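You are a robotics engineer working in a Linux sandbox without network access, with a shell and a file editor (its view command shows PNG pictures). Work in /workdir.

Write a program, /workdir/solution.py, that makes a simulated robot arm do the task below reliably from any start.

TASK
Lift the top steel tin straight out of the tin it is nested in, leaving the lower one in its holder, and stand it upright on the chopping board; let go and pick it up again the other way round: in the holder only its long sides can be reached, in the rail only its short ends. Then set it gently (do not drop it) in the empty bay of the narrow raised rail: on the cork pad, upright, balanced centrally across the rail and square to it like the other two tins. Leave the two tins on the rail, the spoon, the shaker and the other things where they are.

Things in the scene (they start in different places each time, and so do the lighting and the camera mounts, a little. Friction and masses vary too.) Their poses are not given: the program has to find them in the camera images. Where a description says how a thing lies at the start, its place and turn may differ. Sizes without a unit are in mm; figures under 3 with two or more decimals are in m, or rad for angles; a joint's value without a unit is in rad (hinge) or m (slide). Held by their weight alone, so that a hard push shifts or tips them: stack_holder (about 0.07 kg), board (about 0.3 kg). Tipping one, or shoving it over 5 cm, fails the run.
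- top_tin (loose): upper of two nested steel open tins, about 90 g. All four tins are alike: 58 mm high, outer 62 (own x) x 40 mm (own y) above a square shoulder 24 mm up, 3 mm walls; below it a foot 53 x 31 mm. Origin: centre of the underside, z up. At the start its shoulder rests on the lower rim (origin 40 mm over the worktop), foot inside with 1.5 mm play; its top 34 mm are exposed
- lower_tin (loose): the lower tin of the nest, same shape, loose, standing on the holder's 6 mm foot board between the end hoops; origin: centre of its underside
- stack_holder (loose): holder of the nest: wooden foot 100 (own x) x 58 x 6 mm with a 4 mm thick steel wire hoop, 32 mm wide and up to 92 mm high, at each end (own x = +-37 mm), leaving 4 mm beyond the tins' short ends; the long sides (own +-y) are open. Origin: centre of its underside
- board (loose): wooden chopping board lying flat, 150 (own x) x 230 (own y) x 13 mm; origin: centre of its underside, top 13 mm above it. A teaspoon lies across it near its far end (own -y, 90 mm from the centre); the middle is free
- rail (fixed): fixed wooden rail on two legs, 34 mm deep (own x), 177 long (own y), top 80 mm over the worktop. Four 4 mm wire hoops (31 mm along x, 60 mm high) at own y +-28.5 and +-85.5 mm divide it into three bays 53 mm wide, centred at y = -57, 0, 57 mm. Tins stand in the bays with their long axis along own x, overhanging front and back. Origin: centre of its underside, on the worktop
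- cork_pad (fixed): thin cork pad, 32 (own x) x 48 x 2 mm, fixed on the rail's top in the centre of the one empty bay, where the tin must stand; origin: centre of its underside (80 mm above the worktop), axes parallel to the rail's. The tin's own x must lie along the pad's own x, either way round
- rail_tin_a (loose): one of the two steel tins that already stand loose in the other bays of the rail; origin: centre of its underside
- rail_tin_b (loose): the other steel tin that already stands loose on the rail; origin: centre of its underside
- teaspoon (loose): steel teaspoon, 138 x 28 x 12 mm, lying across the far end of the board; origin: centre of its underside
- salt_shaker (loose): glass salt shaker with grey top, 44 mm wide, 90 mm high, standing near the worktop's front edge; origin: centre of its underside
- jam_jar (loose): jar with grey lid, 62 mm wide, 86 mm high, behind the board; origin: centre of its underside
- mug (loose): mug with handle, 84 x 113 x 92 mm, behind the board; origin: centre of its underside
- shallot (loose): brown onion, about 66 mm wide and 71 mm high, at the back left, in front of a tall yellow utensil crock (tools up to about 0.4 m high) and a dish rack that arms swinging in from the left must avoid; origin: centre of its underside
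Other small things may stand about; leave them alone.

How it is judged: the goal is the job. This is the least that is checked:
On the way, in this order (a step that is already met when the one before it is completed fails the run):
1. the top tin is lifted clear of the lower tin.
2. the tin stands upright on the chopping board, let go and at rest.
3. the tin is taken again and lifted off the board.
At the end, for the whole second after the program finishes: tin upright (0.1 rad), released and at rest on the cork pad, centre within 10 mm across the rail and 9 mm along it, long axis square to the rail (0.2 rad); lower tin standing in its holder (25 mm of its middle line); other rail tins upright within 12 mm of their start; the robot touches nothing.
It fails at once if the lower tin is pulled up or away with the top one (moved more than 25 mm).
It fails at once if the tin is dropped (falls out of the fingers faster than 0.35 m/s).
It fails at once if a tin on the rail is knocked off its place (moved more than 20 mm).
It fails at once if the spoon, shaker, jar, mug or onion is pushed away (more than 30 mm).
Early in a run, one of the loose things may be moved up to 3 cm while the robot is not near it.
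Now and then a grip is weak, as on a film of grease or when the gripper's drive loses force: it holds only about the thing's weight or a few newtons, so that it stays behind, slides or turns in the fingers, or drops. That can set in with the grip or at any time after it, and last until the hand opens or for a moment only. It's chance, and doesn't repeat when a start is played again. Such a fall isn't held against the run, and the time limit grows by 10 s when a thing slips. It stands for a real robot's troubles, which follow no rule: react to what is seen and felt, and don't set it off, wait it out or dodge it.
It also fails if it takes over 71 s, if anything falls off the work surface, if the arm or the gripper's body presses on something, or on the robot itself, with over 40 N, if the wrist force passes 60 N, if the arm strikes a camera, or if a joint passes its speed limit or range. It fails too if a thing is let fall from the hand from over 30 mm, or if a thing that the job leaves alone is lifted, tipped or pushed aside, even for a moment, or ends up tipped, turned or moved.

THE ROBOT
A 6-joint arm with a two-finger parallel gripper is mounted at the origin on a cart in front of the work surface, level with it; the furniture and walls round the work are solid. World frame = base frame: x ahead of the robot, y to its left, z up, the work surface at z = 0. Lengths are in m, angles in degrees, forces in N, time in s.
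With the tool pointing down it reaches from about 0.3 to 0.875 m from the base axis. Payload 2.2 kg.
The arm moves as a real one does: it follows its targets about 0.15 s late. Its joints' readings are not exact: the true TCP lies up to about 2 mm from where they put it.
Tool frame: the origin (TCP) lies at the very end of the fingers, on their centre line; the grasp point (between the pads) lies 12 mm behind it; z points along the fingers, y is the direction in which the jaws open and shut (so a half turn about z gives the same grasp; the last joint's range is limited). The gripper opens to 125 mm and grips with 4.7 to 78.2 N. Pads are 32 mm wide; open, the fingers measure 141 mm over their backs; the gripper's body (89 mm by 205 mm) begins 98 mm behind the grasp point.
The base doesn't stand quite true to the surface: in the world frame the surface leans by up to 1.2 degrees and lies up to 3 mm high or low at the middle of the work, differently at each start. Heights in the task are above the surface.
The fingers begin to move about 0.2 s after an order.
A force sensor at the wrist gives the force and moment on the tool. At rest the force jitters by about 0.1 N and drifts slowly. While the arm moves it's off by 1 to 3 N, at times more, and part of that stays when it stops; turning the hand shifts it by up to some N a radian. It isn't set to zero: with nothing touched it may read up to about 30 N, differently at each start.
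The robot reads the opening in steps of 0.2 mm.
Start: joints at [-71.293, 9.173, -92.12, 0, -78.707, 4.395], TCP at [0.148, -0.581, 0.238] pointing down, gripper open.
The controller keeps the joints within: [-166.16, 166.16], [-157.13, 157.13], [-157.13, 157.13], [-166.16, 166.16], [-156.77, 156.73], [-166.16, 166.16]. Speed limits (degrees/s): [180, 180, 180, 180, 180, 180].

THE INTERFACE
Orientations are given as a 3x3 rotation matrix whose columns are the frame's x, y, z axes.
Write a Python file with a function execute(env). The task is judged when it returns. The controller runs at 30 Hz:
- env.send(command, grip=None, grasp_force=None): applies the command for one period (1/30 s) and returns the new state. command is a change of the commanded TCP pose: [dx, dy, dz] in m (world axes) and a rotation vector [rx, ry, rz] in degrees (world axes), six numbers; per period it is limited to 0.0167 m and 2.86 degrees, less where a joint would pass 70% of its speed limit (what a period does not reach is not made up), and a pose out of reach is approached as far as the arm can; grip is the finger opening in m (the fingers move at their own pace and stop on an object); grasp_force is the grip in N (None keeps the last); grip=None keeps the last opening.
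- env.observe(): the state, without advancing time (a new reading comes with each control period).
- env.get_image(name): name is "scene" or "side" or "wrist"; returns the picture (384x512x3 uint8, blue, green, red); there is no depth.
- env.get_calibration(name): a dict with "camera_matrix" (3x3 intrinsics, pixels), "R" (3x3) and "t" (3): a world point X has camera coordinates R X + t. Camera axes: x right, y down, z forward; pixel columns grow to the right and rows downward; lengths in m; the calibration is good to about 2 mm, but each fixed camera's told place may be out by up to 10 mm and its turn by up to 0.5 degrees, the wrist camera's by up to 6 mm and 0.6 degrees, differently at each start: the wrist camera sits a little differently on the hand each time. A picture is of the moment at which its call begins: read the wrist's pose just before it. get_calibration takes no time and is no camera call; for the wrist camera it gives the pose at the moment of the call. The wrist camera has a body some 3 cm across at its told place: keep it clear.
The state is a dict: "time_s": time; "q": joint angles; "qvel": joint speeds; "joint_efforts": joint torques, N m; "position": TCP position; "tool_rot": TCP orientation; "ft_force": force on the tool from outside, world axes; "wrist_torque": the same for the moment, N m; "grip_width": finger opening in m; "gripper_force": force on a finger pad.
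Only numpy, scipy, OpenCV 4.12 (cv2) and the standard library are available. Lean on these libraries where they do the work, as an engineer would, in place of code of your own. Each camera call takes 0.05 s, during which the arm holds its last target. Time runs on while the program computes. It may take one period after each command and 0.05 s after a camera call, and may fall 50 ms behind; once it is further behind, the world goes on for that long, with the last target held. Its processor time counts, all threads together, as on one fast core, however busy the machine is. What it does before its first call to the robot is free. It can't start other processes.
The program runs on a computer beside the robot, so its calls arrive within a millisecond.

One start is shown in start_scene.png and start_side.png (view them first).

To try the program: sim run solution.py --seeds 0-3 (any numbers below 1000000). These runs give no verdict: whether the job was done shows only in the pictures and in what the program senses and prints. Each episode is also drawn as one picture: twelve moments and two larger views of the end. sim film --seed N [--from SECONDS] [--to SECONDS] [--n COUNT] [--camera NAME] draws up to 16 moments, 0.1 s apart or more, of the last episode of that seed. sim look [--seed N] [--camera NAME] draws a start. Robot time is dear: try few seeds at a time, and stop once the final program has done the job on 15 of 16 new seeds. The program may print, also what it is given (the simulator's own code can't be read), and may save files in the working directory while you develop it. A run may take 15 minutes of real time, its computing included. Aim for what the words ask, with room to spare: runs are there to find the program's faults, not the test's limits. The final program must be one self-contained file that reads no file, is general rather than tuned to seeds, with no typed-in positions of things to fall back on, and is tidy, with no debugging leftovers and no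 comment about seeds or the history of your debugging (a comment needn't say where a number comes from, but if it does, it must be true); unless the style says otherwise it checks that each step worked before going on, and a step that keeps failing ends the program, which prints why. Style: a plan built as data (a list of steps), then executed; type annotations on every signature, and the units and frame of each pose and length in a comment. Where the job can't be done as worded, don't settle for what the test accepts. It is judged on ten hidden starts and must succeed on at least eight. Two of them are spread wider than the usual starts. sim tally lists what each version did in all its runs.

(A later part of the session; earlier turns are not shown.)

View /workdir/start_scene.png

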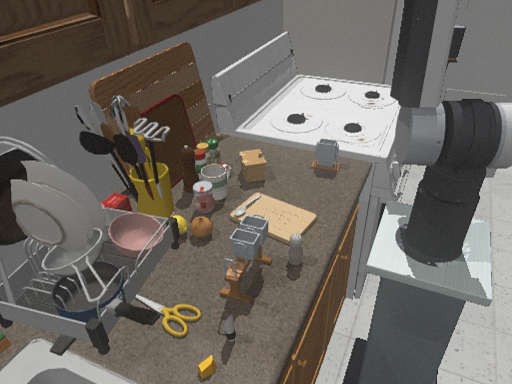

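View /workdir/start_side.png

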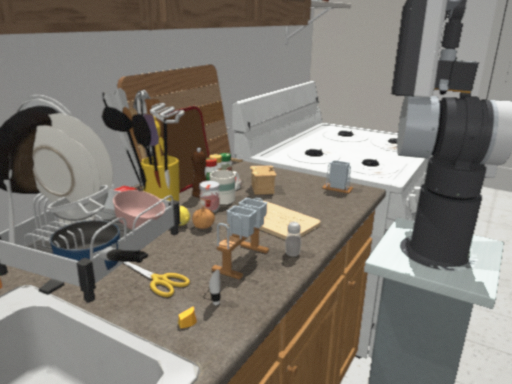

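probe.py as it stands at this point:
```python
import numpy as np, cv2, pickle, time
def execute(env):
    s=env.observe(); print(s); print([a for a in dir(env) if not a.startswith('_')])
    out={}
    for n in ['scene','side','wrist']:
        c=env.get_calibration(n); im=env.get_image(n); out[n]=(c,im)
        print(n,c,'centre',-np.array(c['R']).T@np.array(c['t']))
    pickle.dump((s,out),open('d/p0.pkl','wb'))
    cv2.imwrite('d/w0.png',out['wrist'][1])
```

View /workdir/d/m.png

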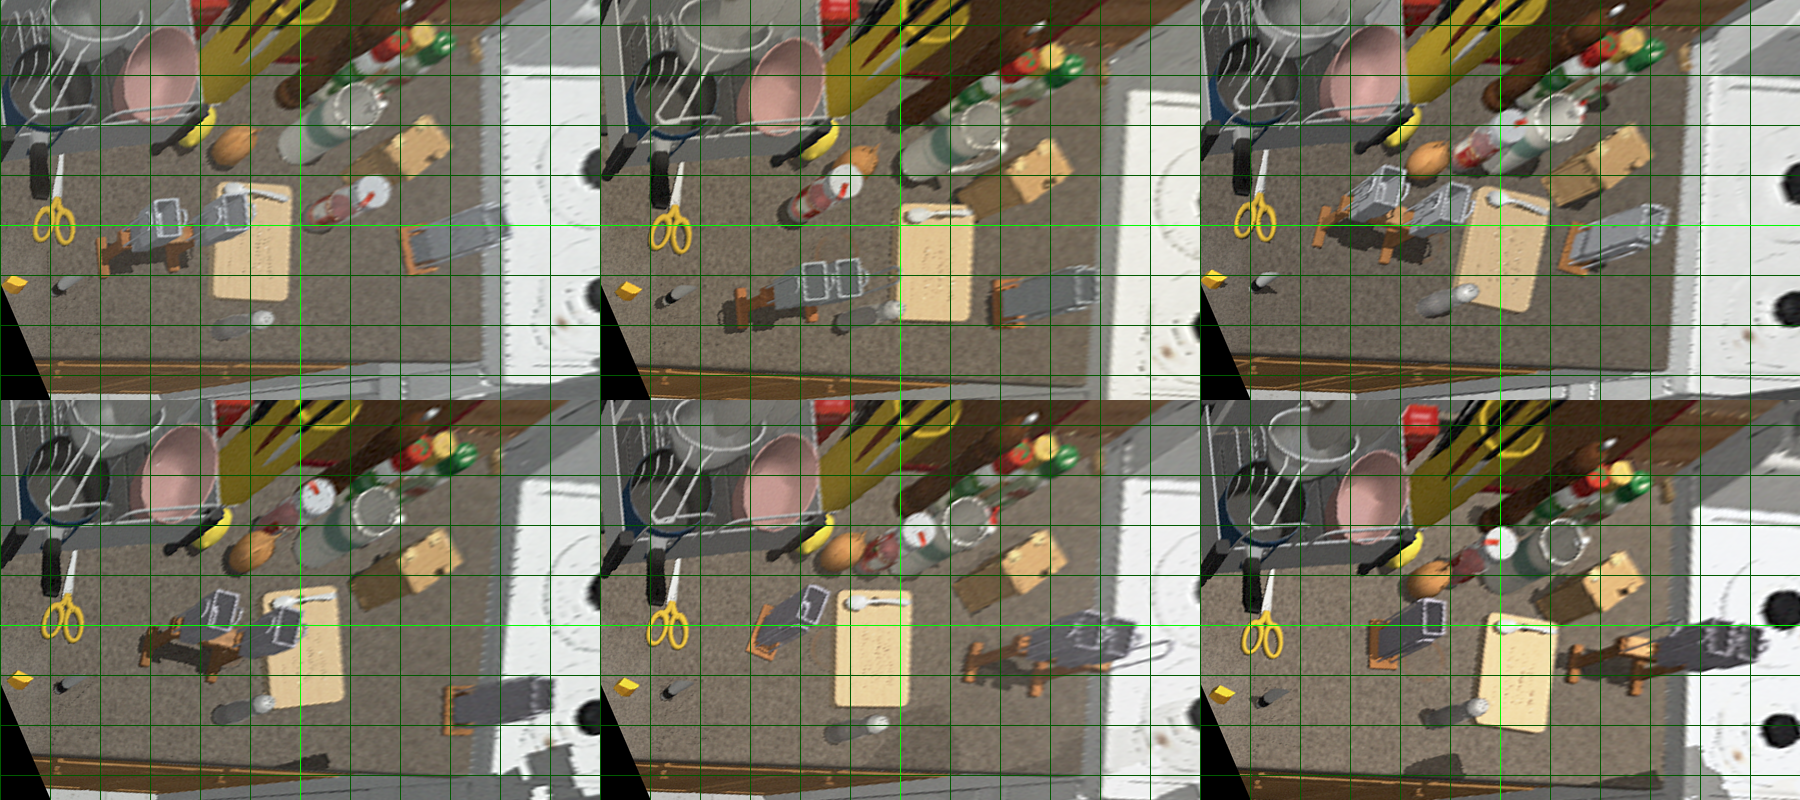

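```bash
cd /workdir; cat > probe.py <<'E'
import numpy as np, cv2, pickle, time, os
from scipy.spatial.transform import Rotation as Ro
def down(y):
    y=np.radians(y); return np.array([[np.cos(y),np.sin(y),0],[np.sin(y),-np.cos(y),0],[0,0,-1]])
def execute(env):
    s=env.observe(); P=[s['position'].copy(),s['tool_rot'].copy()]; log=[]; shots=[]
    def move(p,yaw,v=.35,w=65):
        p=np.array(p,float);R=down(yaw); rv=Ro.from_matrix(R@P[1].T).as_rotvec(degrees=True); d=p-P[0]
        n=int(30*max(np.linalg.norm(d)/v*1.5,np.linalg.norm(rv)/w*1.5,.3))
        u=np.linspace(0,1,n+1);u=u*u*(3-2*u)
        for a,b in zip(np.diff(u),u[1:]): s=env.send(np.r_[d*a,rv*a]); log.append((P[0]+d*b,s))
        P[0]=p;P[1]=R
        for i in range(15): s=env.send(np.zeros(6)); log.append((p,s))
        print(round(s['time_s'],2),(s['position']-p).round(4),Ro.from_matrix(s['tool_rot']@R.T).as_rotvec(degrees=True).round(2),s['q'].round(0),s['ft_force'].round(1))
    def shot(n='wrist'):
        s=env.observe();c=env.get_calibration(n);shots.append((n,s,c,env.get_image(n)))
    shot('scene');shot('side')
    for p,y in [((.37,-.24,.27),0),((.37,0,.27),0),((.37,.24,.27),0),((.40,.24,.18),0),((.44,.2,.18),60),((.40,0,.18),0),((.40,-.24,.18),0),((.44,-.2,.18),-60)]:
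        move(p,y);shot()
    i=0
    while os.path.exists(f'd/s{i}.pkl'): i+=1
    pickle.dump((shots,log),open(f'd/s{i}.pkl','wb'))
E
sim run probe.py --seeds 0-4; cat > mont.py <<'E'
import pickle,cv2,numpy as np,sys
sh,_=pickle.load(open(f'd/s{sys.argv[1]}.pkl','rb'))
ims=[s[3] for s in sh[1:]]
cv2.imwrite(f'd/m{sys.argv[1]}.png',np.vstack([np.hstack(ims[i:i+3]) for i in (0,3,6)]))
E
for i in 0 1 2 3 4; do python3 mont.py $i; done
```

View /workdir/d/m0.png

View /workdir/d/m4.png

```text
seed 0: ran (15.03 s)
  peaks (forces smoothed over 0.04 s; joint_speed as a share of its limit): {'wrist_N': 3.57, 'joint_speed': 0.4}
  printed:
    2.33 [-0.0015 -0.0016  0.0035] [-0.11 -0.35 -0.06] [ -27.  -15. -112.    0.  -83.  -27.] [ -4.    3.7 -12.5]
    3.88 [-0.0006 -0.0015  0.0043] [-0.09 -0.43 -0.05] [   7.  -26. -120.   -0.  -86.    7.] [ -3.9   3.3 -12.5]
    5.43 [-0.0006 -0.0021  0.004 ] [-0.13 -0.4  -0.07] [  39.  -15. -112.   -0.  -83.   39.] [ -4.    3.4 -12.4]
    6.38 [-0.0002 -0.0005  0.0049] [-0.06 -0.49  0.06] [  37.   -8. -116.   -0.  -72.   37.] [ -4.    3.3 -12.5]
    8.3 [-0.0009 -0.0012  0.0038] [ 0.28 -0.28  0.03] [  30.   -6. -113.    0.  -72.  -30.] [ -3.2  -3.5 -12.4]
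    10.22 [-0.0005 -0.0006  0.0041] [-0.09 -0.43  0.08] [   7.  -19. -124.   -0.  -74.    7.] [ -4.1   3.5 -12.2]
    11.77 [-0.0007 -0.0005  0.0041] [-0.12 -0.38  0.1 ] [ -25.   -8. -116.    0.  -72.  -26.] [ -4.    3.2 -12.3]
    13.68 [-0.0007 -0.0012  0.0039] [-0.38 -0.11  0.  ] [ -19.   -6. -113.   -0.  -72.   41.] [  1.7   7.5 -12.4]
seed 1: ran (15.03 s)
  peaks (forces smoothed over 0.04 s; joint_speed as a share of its limit): {'wrist_N': 3.52, 'joint_speed': 0.4}
  printed:
    2.33 [ 0.0003 -0.0056  0.0055] [-0.09 -0.57 -0.04] [ -28.  -15. -111.    0.  -83.  -28.] [ 2.4 -1.4 -3.1]
    3.88 [ 0.001  -0.0054  0.0059] [-0.06 -0.63 -0.03] [   6.  -26. -120.   -0.  -86.    6.] [ 2.6 -1.2 -3.3]
    5.43 [ 0.001  -0.0061  0.0057] [-0.1  -0.58 -0.05] [  39.  -15. -112.   -0.  -83.   39.] [ 2.7 -1.4 -3.1]
    6.38 [ 0.0013 -0.0045  0.0066] [-0.04 -0.68  0.07] [  36.   -9. -116.   -0.  -72.   36.] [ 2.1 -1.2 -3.3]
    8.3 [ 0.0008 -0.0052  0.0055] [ 0.46 -0.36  0.04] [  29.   -6. -113.    0.  -72.  -31.] [-1.3  1.5 -2.9]
    10.22 [ 0.0011 -0.0046  0.0058] [-0.06 -0.62  0.09] [   6.  -19. -124.   -0.  -74.    6.] [ 2.7 -1.3 -3.2]
    11.77 [ 0.0009 -0.0045  0.0057] [-0.09 -0.57  0.11] [ -26.   -8. -115.    0.  -72.  -26.] [ 2.6 -1.4 -3. ]
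    13.68 [ 0.001  -0.0052  0.0055] [-0.54 -0.25  0.01] [ -19.   -5. -113.   -0.  -72.   41.] [ 2.2 -5.9 -3.2]
seed 2: ran (15.03 s)
  peaks (forces smoothed over 0.04 s; joint_speed as a share of its limit): {'wrist_N': 3.4, 'joint_speed': 0.41}
  printed:
    2.33 [ 0.0003 -0.0063  0.0089] [-0.08 -0.92 -0.06] [ -28.  -15. -111.    0.  -83.  -28.] [ -1.   -0.6 -10.7]
    3.88 [ 0.0009 -0.0061  0.0094] [-0.04 -0.97 -0.05] [   6.  -27. -120.   -0.  -86.    6.] [ -1.   -0.5 -10.6]
    5.43 [ 0.0009 -0.0067  0.0091] [-0.09 -0.93 -0.07] [  39.  -16. -112.   -1.  -83.   39.] [ -1.   -0.4 -10.7]
    6.38 [ 0.0013 -0.0052  0.01  ] [-0.03 -1.02  0.05] [  37.   -9. -116.   -1.  -73.   37.] [ -0.9  -0.7 -11.1]
    8.3 [ 0.0008 -0.0057  0.0089] [ 0.78 -0.54  0.02] [  29.   -7. -114.    0.  -72.  -31.] [ -2.6  -0.1 -10.8]
    10.22 [ 0.001  -0.0052  0.0092] [-0.05 -0.96  0.07] [   6.  -19. -124.   -0.  -74.    6.] [ -0.8  -0.5 -10.9]
    11.77 [ 0.0008 -0.0051  0.0092] [-0.07 -0.92  0.1 ] [ -26.   -8. -115.    0.  -72.  -26.] [ -0.9  -0.5 -10.8]
    13.68 [ 0.0011 -0.006   0.009 ] [-0.85 -0.47 -0.  ] [ -19.   -6. -113.   -1.  -72.   41.] [ -0.4  -2.3 -10.9]
seed 3: ran (15.03 s)
  peaks (forces smoothed over 0.04 s; joint_speed as a share of its limit): {'wrist_N': 3.41, 'joint_speed': 0.41}
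  printed:
    2.33 [ 0.0002 -0.0063  0.0089] [-0.08 -0.92 -0.06] [ -28.  -15. -111.    0.  -83.  -28.] [ 1.6  0.1 -0.5]
    3.88 [ 0.0008 -0.0061  0.0094] [-0.04 -0.97 -0.06] [   6.  -27. -120.   -0.  -86.    6.] [ 1.5  0.3 -0.5]
    5.43 [ 0.0009 -0.0067  0.0091] [-0.09 -0.93 -0.08] [  39.  -16. -112.   -1.  -83.   39.] [ 1.6  0.2 -0.2]
    6.38 [ 0.0012 -0.0052  0.0101] [-0.02 -1.03  0.05] [  37.   -9. -116.   -1.  -73.   37.] [ 1.6  0.2 -0.4]
    8.3 [ 0.0008 -0.0057  0.009 ] [ 0.78 -0.54  0.02] [  29.   -7. -114.    0.  -72.  -31.] [ 0.8 -1.  -0.3]
    10.22 [ 0.0009 -0.0052  0.0093] [-0.04 -0.96  0.07] [   6.  -20. -124.   -0.  -74.    6.] [ 1.6  0.2 -0.3]
    11.77 [ 0.0008 -0.0051  0.0092] [-0.07 -0.92  0.09] [ -26.   -8. -115.    0.  -72.  -26.] [ 1.4 -0.  -0.4]
    13.68 [ 0.0011 -0.006   0.009 ] [-0.85 -0.47 -0.01] [ -19.   -6. -113.   -1.  -72.   41.] [ 3.   0.2 -0.4]
seed 4: ran (15.03 s)
  peaks (forces smoothed over 0.04 s; joint_speed as a share of its limit): {'wrist_N': 3.28, 'joint_speed': 0.41}
  printed:
    2.33 [ 0.0005 -0.0062  0.0089] [-0.07 -0.92 -0.04] [ -28.  -15. -111.    0.  -83.  -28.] [-4.9 -1.6 -2.9]
    3.88 [ 0.0011 -0.006   0.0094] [-0.03 -0.97 -0.04] [   6.  -27. -120.   -0.  -86.    6.] [-5.  -1.7 -3.1]
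    5.43 [ 0.0011 -0.0066  0.0091] [-0.07 -0.93 -0.06] [  39.  -16. -112.   -1.  -83.   39.] [-4.8 -1.5 -3. ]
    6.38 [ 0.0015 -0.0051  0.0101] [-0.01 -1.03  0.07] [  37.   -9. -116.   -1.  -73.   37.] [-4.4 -2.1 -2.9]
    8.3 [ 0.0011 -0.0056  0.0089] [ 0.79 -0.53  0.03] [  29.   -7. -113.    0.  -72.  -31.] [-2.4  1.1 -2.9]
    10.22 [ 0.0012 -0.0051  0.0092] [-0.03 -0.96  0.09] [   6.  -19. -124.   -0.  -74.    6.] [-4.6 -1.6 -2.7]
    11.77 [ 0.001  -0.005   0.0092] [-0.06 -0.92  0.11] [ -26.   -8. -115.    0.  -72.  -26.] [-4.6 -1.9 -2.9]
    13.68 [ 0.0013 -0.0059  0.009 ] [-0.84 -0.48  0.01] [ -19.   -6. -113.   -1.  -72.   41.] [-8.1 -0.9 -2.8]
seed 0 drawn, picture: /workdir/pics/film_6_0.png
seed 1 drawn, picture: /workdir/pics/film_6_1.png
seed 2 drawn, picture: /workdir/pics/film_6_2.png
seed 3 drawn, picture: /workdir/pics/film_6_3.png
seed 4 drawn, picture: /workdir/pics/film_6_4.png
5 run
```

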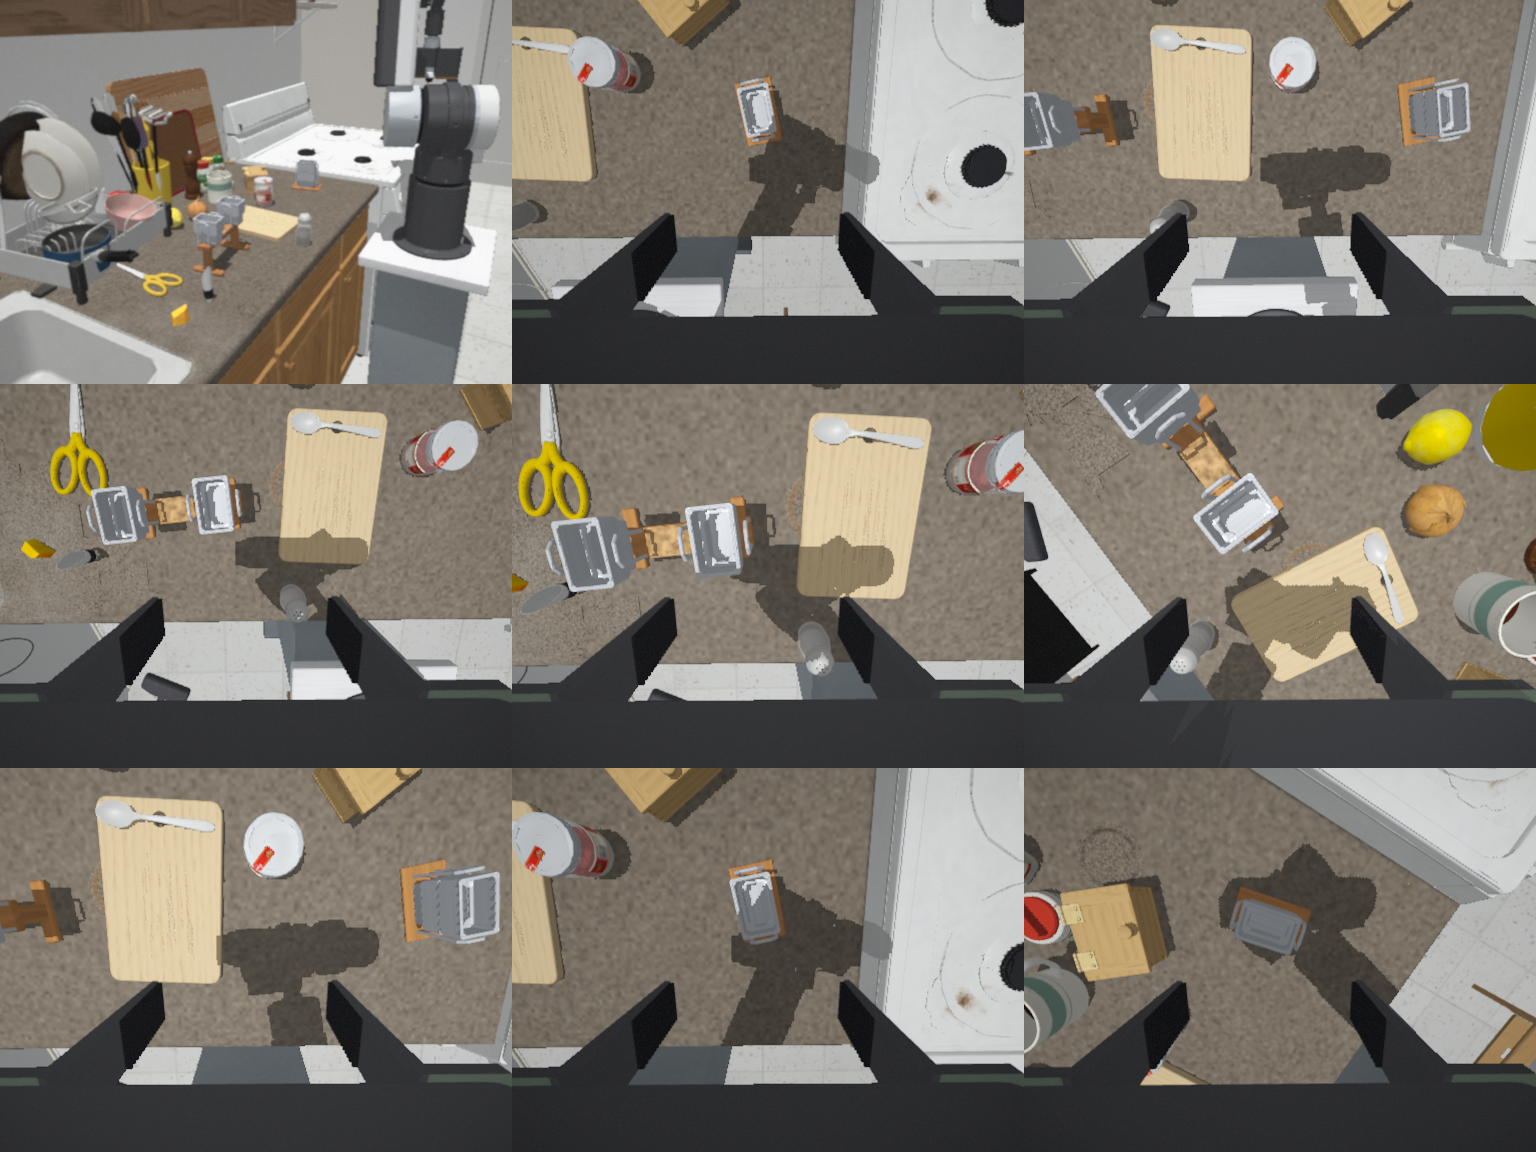

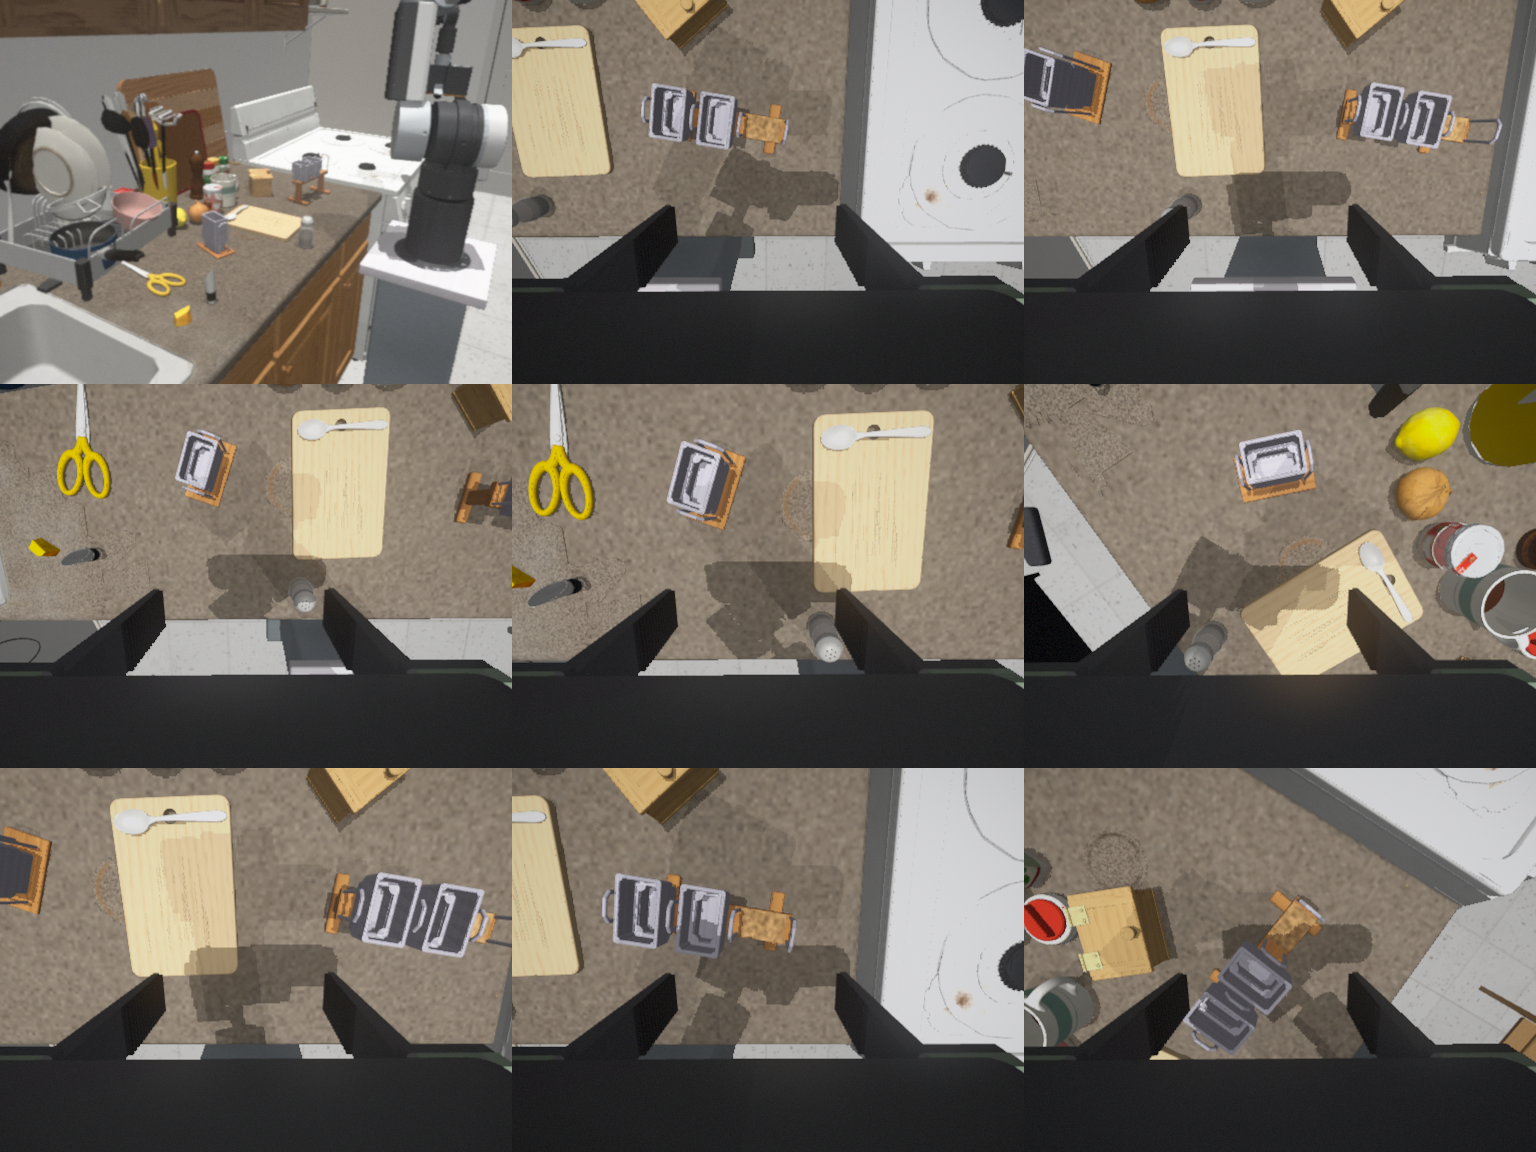

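```bash
cd /workdir; cat > z.py <<'E'
import pickle,cv2,numpy as np
D=[pickle.load(open(f'd/s{i}.pkl','rb')) for i in range(5)]
def crop(i,k,x,y,w=200,h=120): return cv2.resize(D[i][0][k][3][y:y+h,x:x+w],None,fx=4,fy=4,interpolation=cv2.INTER_CUBIC)
cv2.imwrite('d/m.png',np.vstack([np.hstack([crop(0,5,50,95),crop(4,8,90,90)]),np.hstack([crop(0,8,150,75),crop(0,9,150,90)]),np.hstack([crop(4,5,100,40),crop(0,7,40,200)])]))
for i in (0,2):
  for p,s in D[i][1][:6]+D[i][1][45:72:2]: print((1000*(s['position']-p)).round(1),s['ft_force'].round(1))
for d in D:
  n,s,c,im=d[0][3]; R=np.array(c['R']);t=np.array(c['t']); print((s['tool_rot'].T@(-R.T@t-s['position'])).round(4),(R@s['tool_rot']).round(3).tolist(),c['camera_matrix'][:2].round(1).tolist())
E
python3 z.py
```

View /workdir/d/m.png

View /workdir/d/m1.png

View /workdir/d/m3.png

```text
[-0.3 -0.4 -0. ] [  3.6   7.1 -12.1]
[-0.9 -1.5 -0.1] [  3.8   7.3 -12.1]
[-2.1 -3.3 -0.3] [  3.5   7.3 -12.4]
[-3.8 -5.7 -0.5] [  3.2   6.7 -13. ]
[-5.7 -8.5 -0.3] [  3.1   6.2 -13.1]
[ -7.6 -11.4   0.1] [  2.4   6.3 -12.1]
[-13.8 -23.9   3.7] [ -2.9   4.9 -11. ]
[-10.9 -19.3   4.2] [ -3.2   4.8 -12.5]
[ -7.8 -14.3   4.7] [ -3.7   6.2 -13. ]
[-4.4 -8.7  5. ] [ -3.2   4.7 -12.2]
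[-2.1 -4.3  4.9] [ -2.9   4.3 -12.4]
[-1.4 -2.3  4.8] [ -3.5   3.7 -12.7]
[-1.  -1.9  4.8] [ -3.4   3.7 -12.1]
[-1.3 -1.6  4.2] [ -4.2   3.5 -12.5]
[-1.4 -1.6  3.9] [ -4.2   3.4 -12.6]
[-1.4 -1.6  3.7] [ -4.1   3.6 -12.5]
[-1.5 -1.6  3.5] [ -4.2   3.6 -12.5]
[-1.3 -2.1  3.4] [ -4.    3.5 -12.7]
[-1.2 -7.8  3.4] [ -4.6   2.7 -12.6]
[ -0.5 -17.    3.7] [ -3.9   1.6 -12.7]
[-0.2 -0.4 -0. ] [ 1.  -6.9 -3.2]
[-1.  -1.5 -0.1] [ 1.1 -6.8 -3.2]
[-2.2 -3.2 -0.3] [ 1.  -7.1 -3.5]
[-3.8 -5.6 -0.4] [ 1.1 -7.3 -3.9]
[-5.6 -8.6 -0.1] [ 0.6 -7.4 -3.9]
[ -7.3 -11.9   0.5] [ 0.1 -7.9 -3.2]
[-13.3 -26.9   4.5] [ 2.1 -0.1 -4.3]
[-10.5 -22.4   4.9] [ 2.  -1.7 -3.6]
[ -7.3 -17.4   5.5] [ 2.  -0.2 -2.6]
[ -4.  -11.9   5.8] [ 3.2 -0.  -1.3]
[-1.6 -7.5  5.7] [ 3.5 -0.3 -2.4]
[-0.8 -5.6  5.5] [ 2.4 -0.3 -2.9]
[-0.4 -5.2  5.4] [ 2.6 -1.  -3. ]
[-0.3 -5.2  5.2] [ 2.5 -1.3 -3. ]
[-0.  -5.4  5.3] [ 2.6 -1.2 -3.2]
[ 0.2 -5.5  5.4] [ 2.7 -1.4 -3.2]
[ 0.3 -5.5  5.4] [ 2.7 -1.2 -3.2]
[ 0.5 -6.3  5.5] [ 2.5 -1.4 -3.1]
[  0.6 -12.    5.5] [ 2.2 -1.7 -3.4]
[  1.3 -21.2   5.8] [ 2.6 -2.8 -3.7]
[ 0.0818  0.0104 -0.2044] [[0.0, 1.0, -0.0], [-0.968, 0.0, -0.25], [-0.25, 0.0, 0.968]] [[282.4, 0.0, 256.8], [0.0, 282.4, 190.9]]
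[ 0.0818  0.0103 -0.2044] [[0.0, 1.0, -0.0], [-0.968, 0.0, -0.25], [-0.25, 0.0, 0.968]] [[282.4, 0.0, 256.8], [0.0, 282.4, 190.9]]
[ 0.0818  0.0104 -0.2044] [[0.0, 1.0, -0.0], [-0.968, 0.0, -0.25], [-0.25, 0.0, 0.968]] [[282.4, 0.0, 256.8], [0.0, 282.4, 190.9]]
[ 0.0818  0.0104 -0.2044] [[0.0, 1.0, -0.0], [-0.968, 0.0, -0.25], [-0.25, 0.0, 0.968]] [[282.4, 0.0, 256.8], [0.0, 282.4, 190.9]]
[ 0.0818  0.0103 -0.2044] [[0.0, 1.0, -0.0], [-0.968, 0.0, -0.25], [-0.25, 0.0, 0.968]] [[282.4, 0.0, 256.8], [0.0, 282.4, 190.9]]
```

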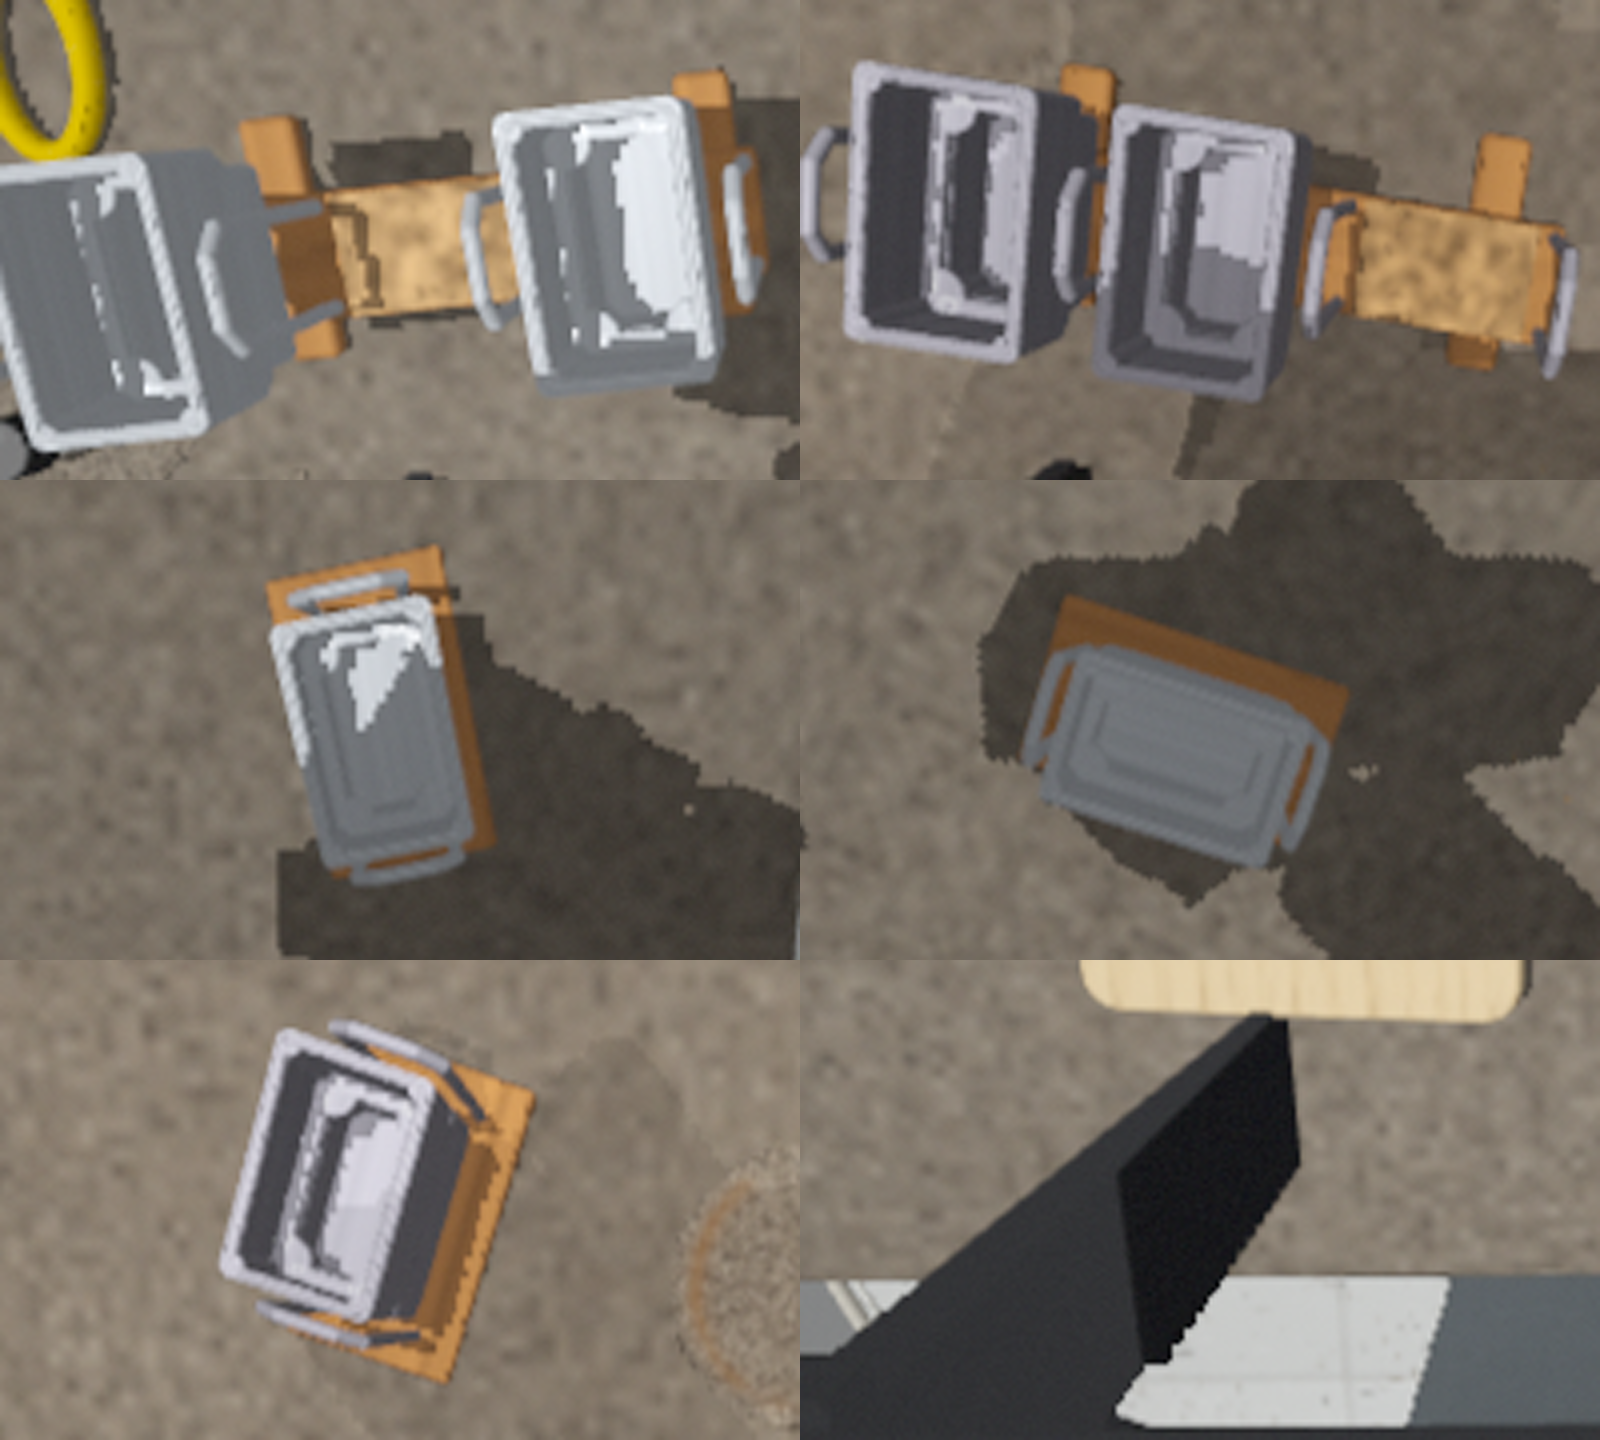

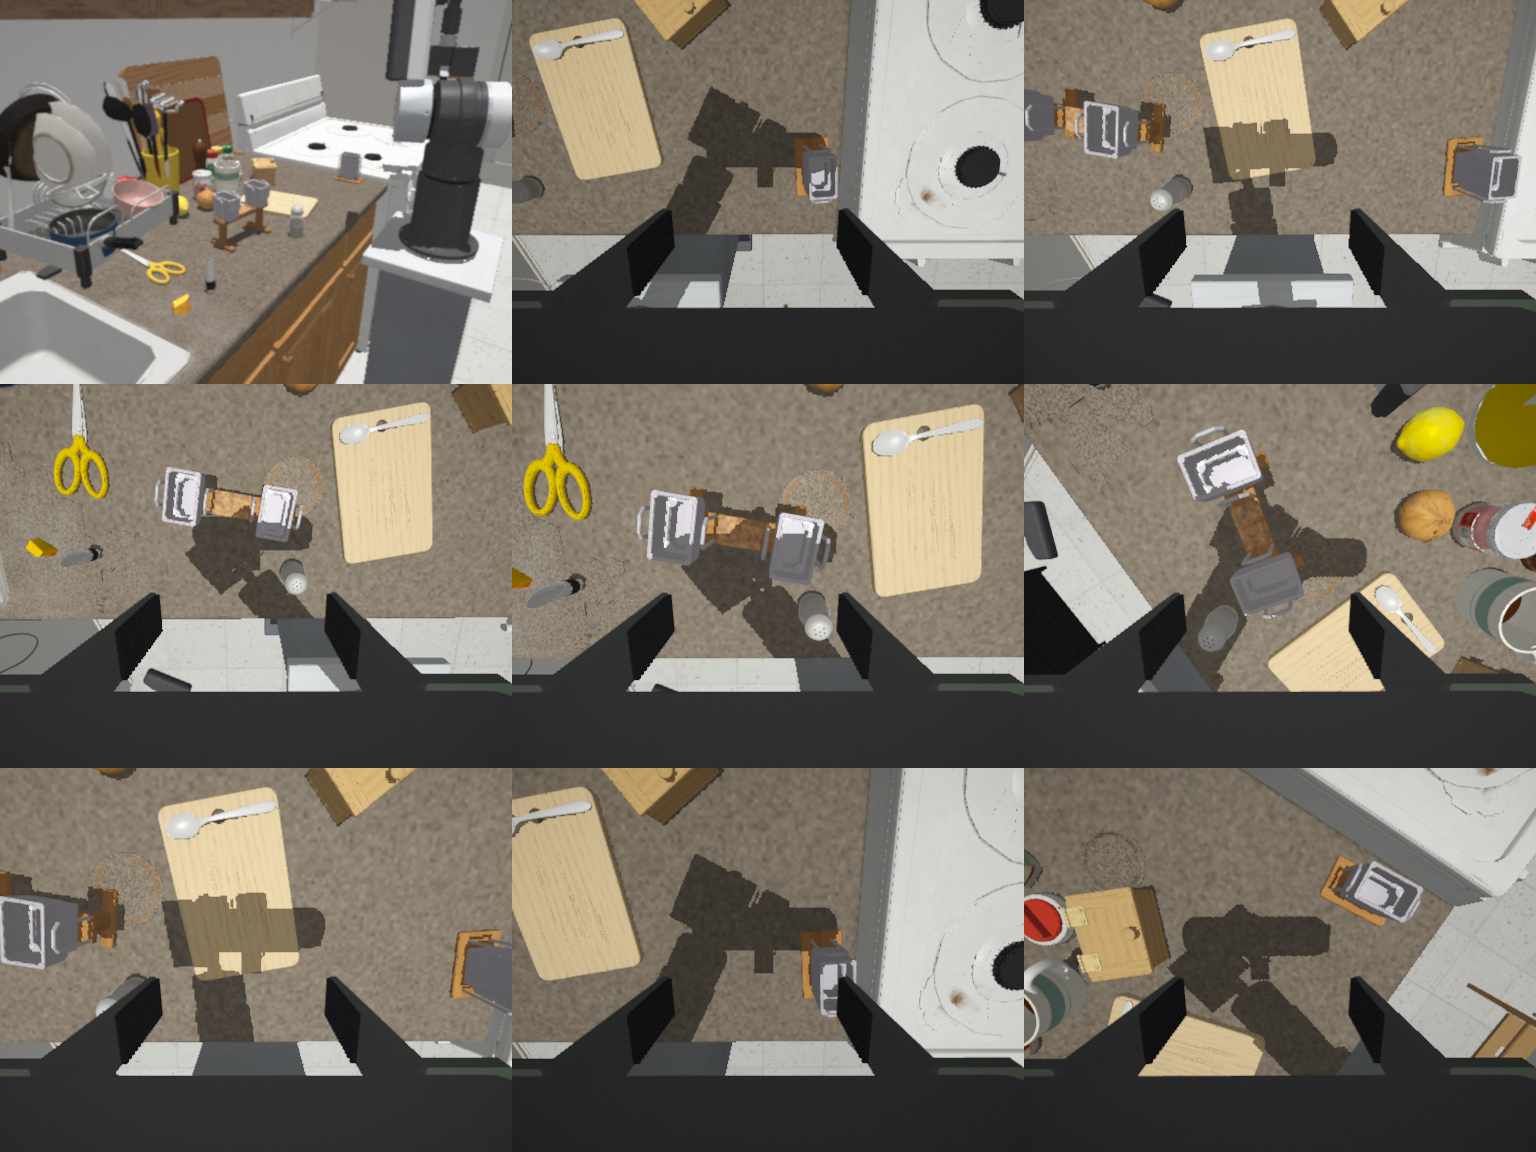

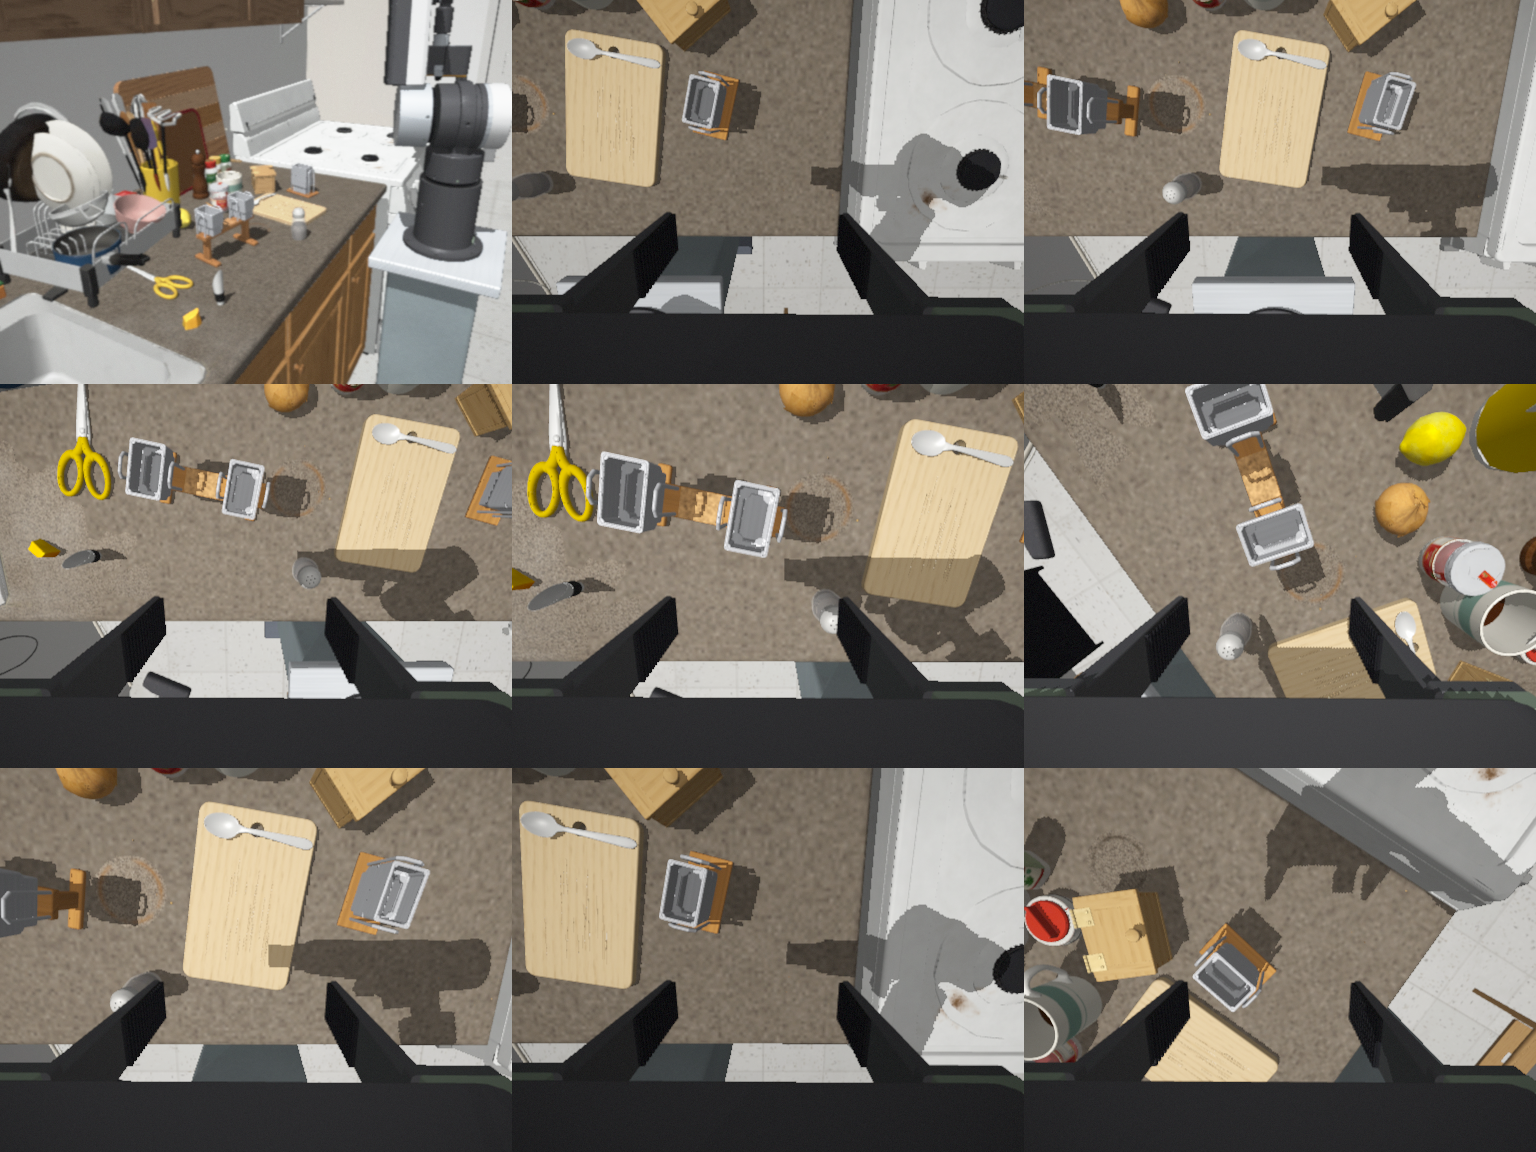

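```bash
cd /workdir; cat > z.py <<'E'
import pickle,cv2,numpy as np
D=[pickle.load(open(f'd/s{i}.pkl','rb')) for i in range(5)]
def ch(im):
    f=np.log(im.astype(np.float32)+8); c=f[...,2]-f[...,0]
    print(np.median(c[:200]))
    return cv2.applyColorMap(np.clip((c+.2)*255/1.0,0,255).astype(np.uint8),cv2.COLORMAP_TURBO)[:300]
ims=[ch(D[i][0][k][3]) for i,k in [(0,3),(0,5),(0,9),(1,2),(1,4),(1,6),(2,2),(2,3),(2,4),(3,3),(4,3),(4,9)]]
cv2.imwrite('d/m.png',np.vstack([np.hstack(ims[i:i+3]) for i in (0,3,6,9)]))
E
python3 z.py
cat > selfcal.py <<'E'
import pickle,cv2,numpy as np
from scipy.spatial.transform import Rotation as Ro
from scipy.optimize import least_squares
res=[]
for i in range(5):
    sh=pickle.load(open(f'd/s{i}.pkl','rb'))[0][2:]
    sift=cv2.SIFT_create(3000,contrastThreshold=0.008)
    m=np.zeros((384,512),np.uint8);m[:200]=1
    kp=[sift.detectAndCompute(cv2.cvtColor(s[3],cv2.COLOR_BGR2GRAY),m) for s in sh]
    K=np.array(sh[0][2]['camera_matrix'])
    def hit(k,uv,x):
        _,s,c,_=sh[k];R=np.array(c['R']);C=-R.T@np.array(c['t'])+s['tool_rot']@np.r_[x[:2],0]
        d=(np.c_[uv,np.ones(len(uv))]@np.linalg.inv(K).T)@Ro.from_rotvec(x[2:5]).as_matrix().T@R
        n=np.array([-x[6],-x[7],1]);l=(x[5]-n@(C-[.45,0,0]))/(d@n)
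        return (C+l[:,None]*d)[:,:2]
    M=[]
    for a in range(8):
        for b in range(a):
            mm=[p for p,q in cv2.BFMatcher().knnMatch(kp[a][1],kp[b][1],k=2) if p.distance<.7*q.distance]
            if len(mm)<10: continue
            ua=np.array([kp[a][0][p.queryIdx].pt for p in mm])-.25;ub=np.array([kp[b][0][p.trainIdx].pt for p in mm])-.25
            pa=hit(a,ua,np.zeros(8))
            ok=(np.linalg.norm(pa-hit(b,ub,np.zeros(8)),axis=1)<.02)&(pa[:,1]>-.33)&(pa[:,0]>.26)
            M.append((a,b,ua[ok],ub[ok]))
    f=lambda x:np.concatenate([(hit(a,ua,x)-hit(b,ub,x)).ravel() for a,b,ua,ub in M])*1000
    r=least_squares(f,np.zeros(8),loss='cauchy',f_scale=.5,x_scale=.001)
    print(i,len(r.fun),np.median(abs(r.fun)).round(2),'dxy',(r.x[:2]*1e3).round(2),'rot',np.degrees(r.x[2:5]).round(2),'h',(r.x[5]*1e3).round(1),'tilt',np.degrees(r.x[6:]).round(2))
    res.append(r.x)
np.save('d/cal.npy',res)
E
python3 selfcal.py
```

View /workdir/d/m.png

```text
0.17229986
0.17229986
0.16846418
0.203341
0.20359898
0.19992542
0.25241423
0.25672007
0.25593328
0.21045065
0.20359898
0.20067072
0 16174 0.24 dxy [ 3.14 -1.42] rot [0.01 0.25 0.29] h 2.9 tilt [0.1  0.56]
1 15136 0.23 dxy [-0.43  0.75] rot [0.05 0.06 0.08] h -2.0 tilt [1.23 0.26]
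2 19266 0.23 dxy [2.34 5.67] rot [ 0.03 -0.14  0.18] h 1.3 tilt [-0.96 -0.09]
3 15480 0.22 dxy [4.74 1.31] rot [-0.14 -0.42 -0.32] h -3.1 tilt [0.21 0.77]
4 14734 0.24 dxy [-1.38  1.72] rot [ 0.05 -0.17  0.33] h -1.4 tilt [-0.59 -0.24]
```

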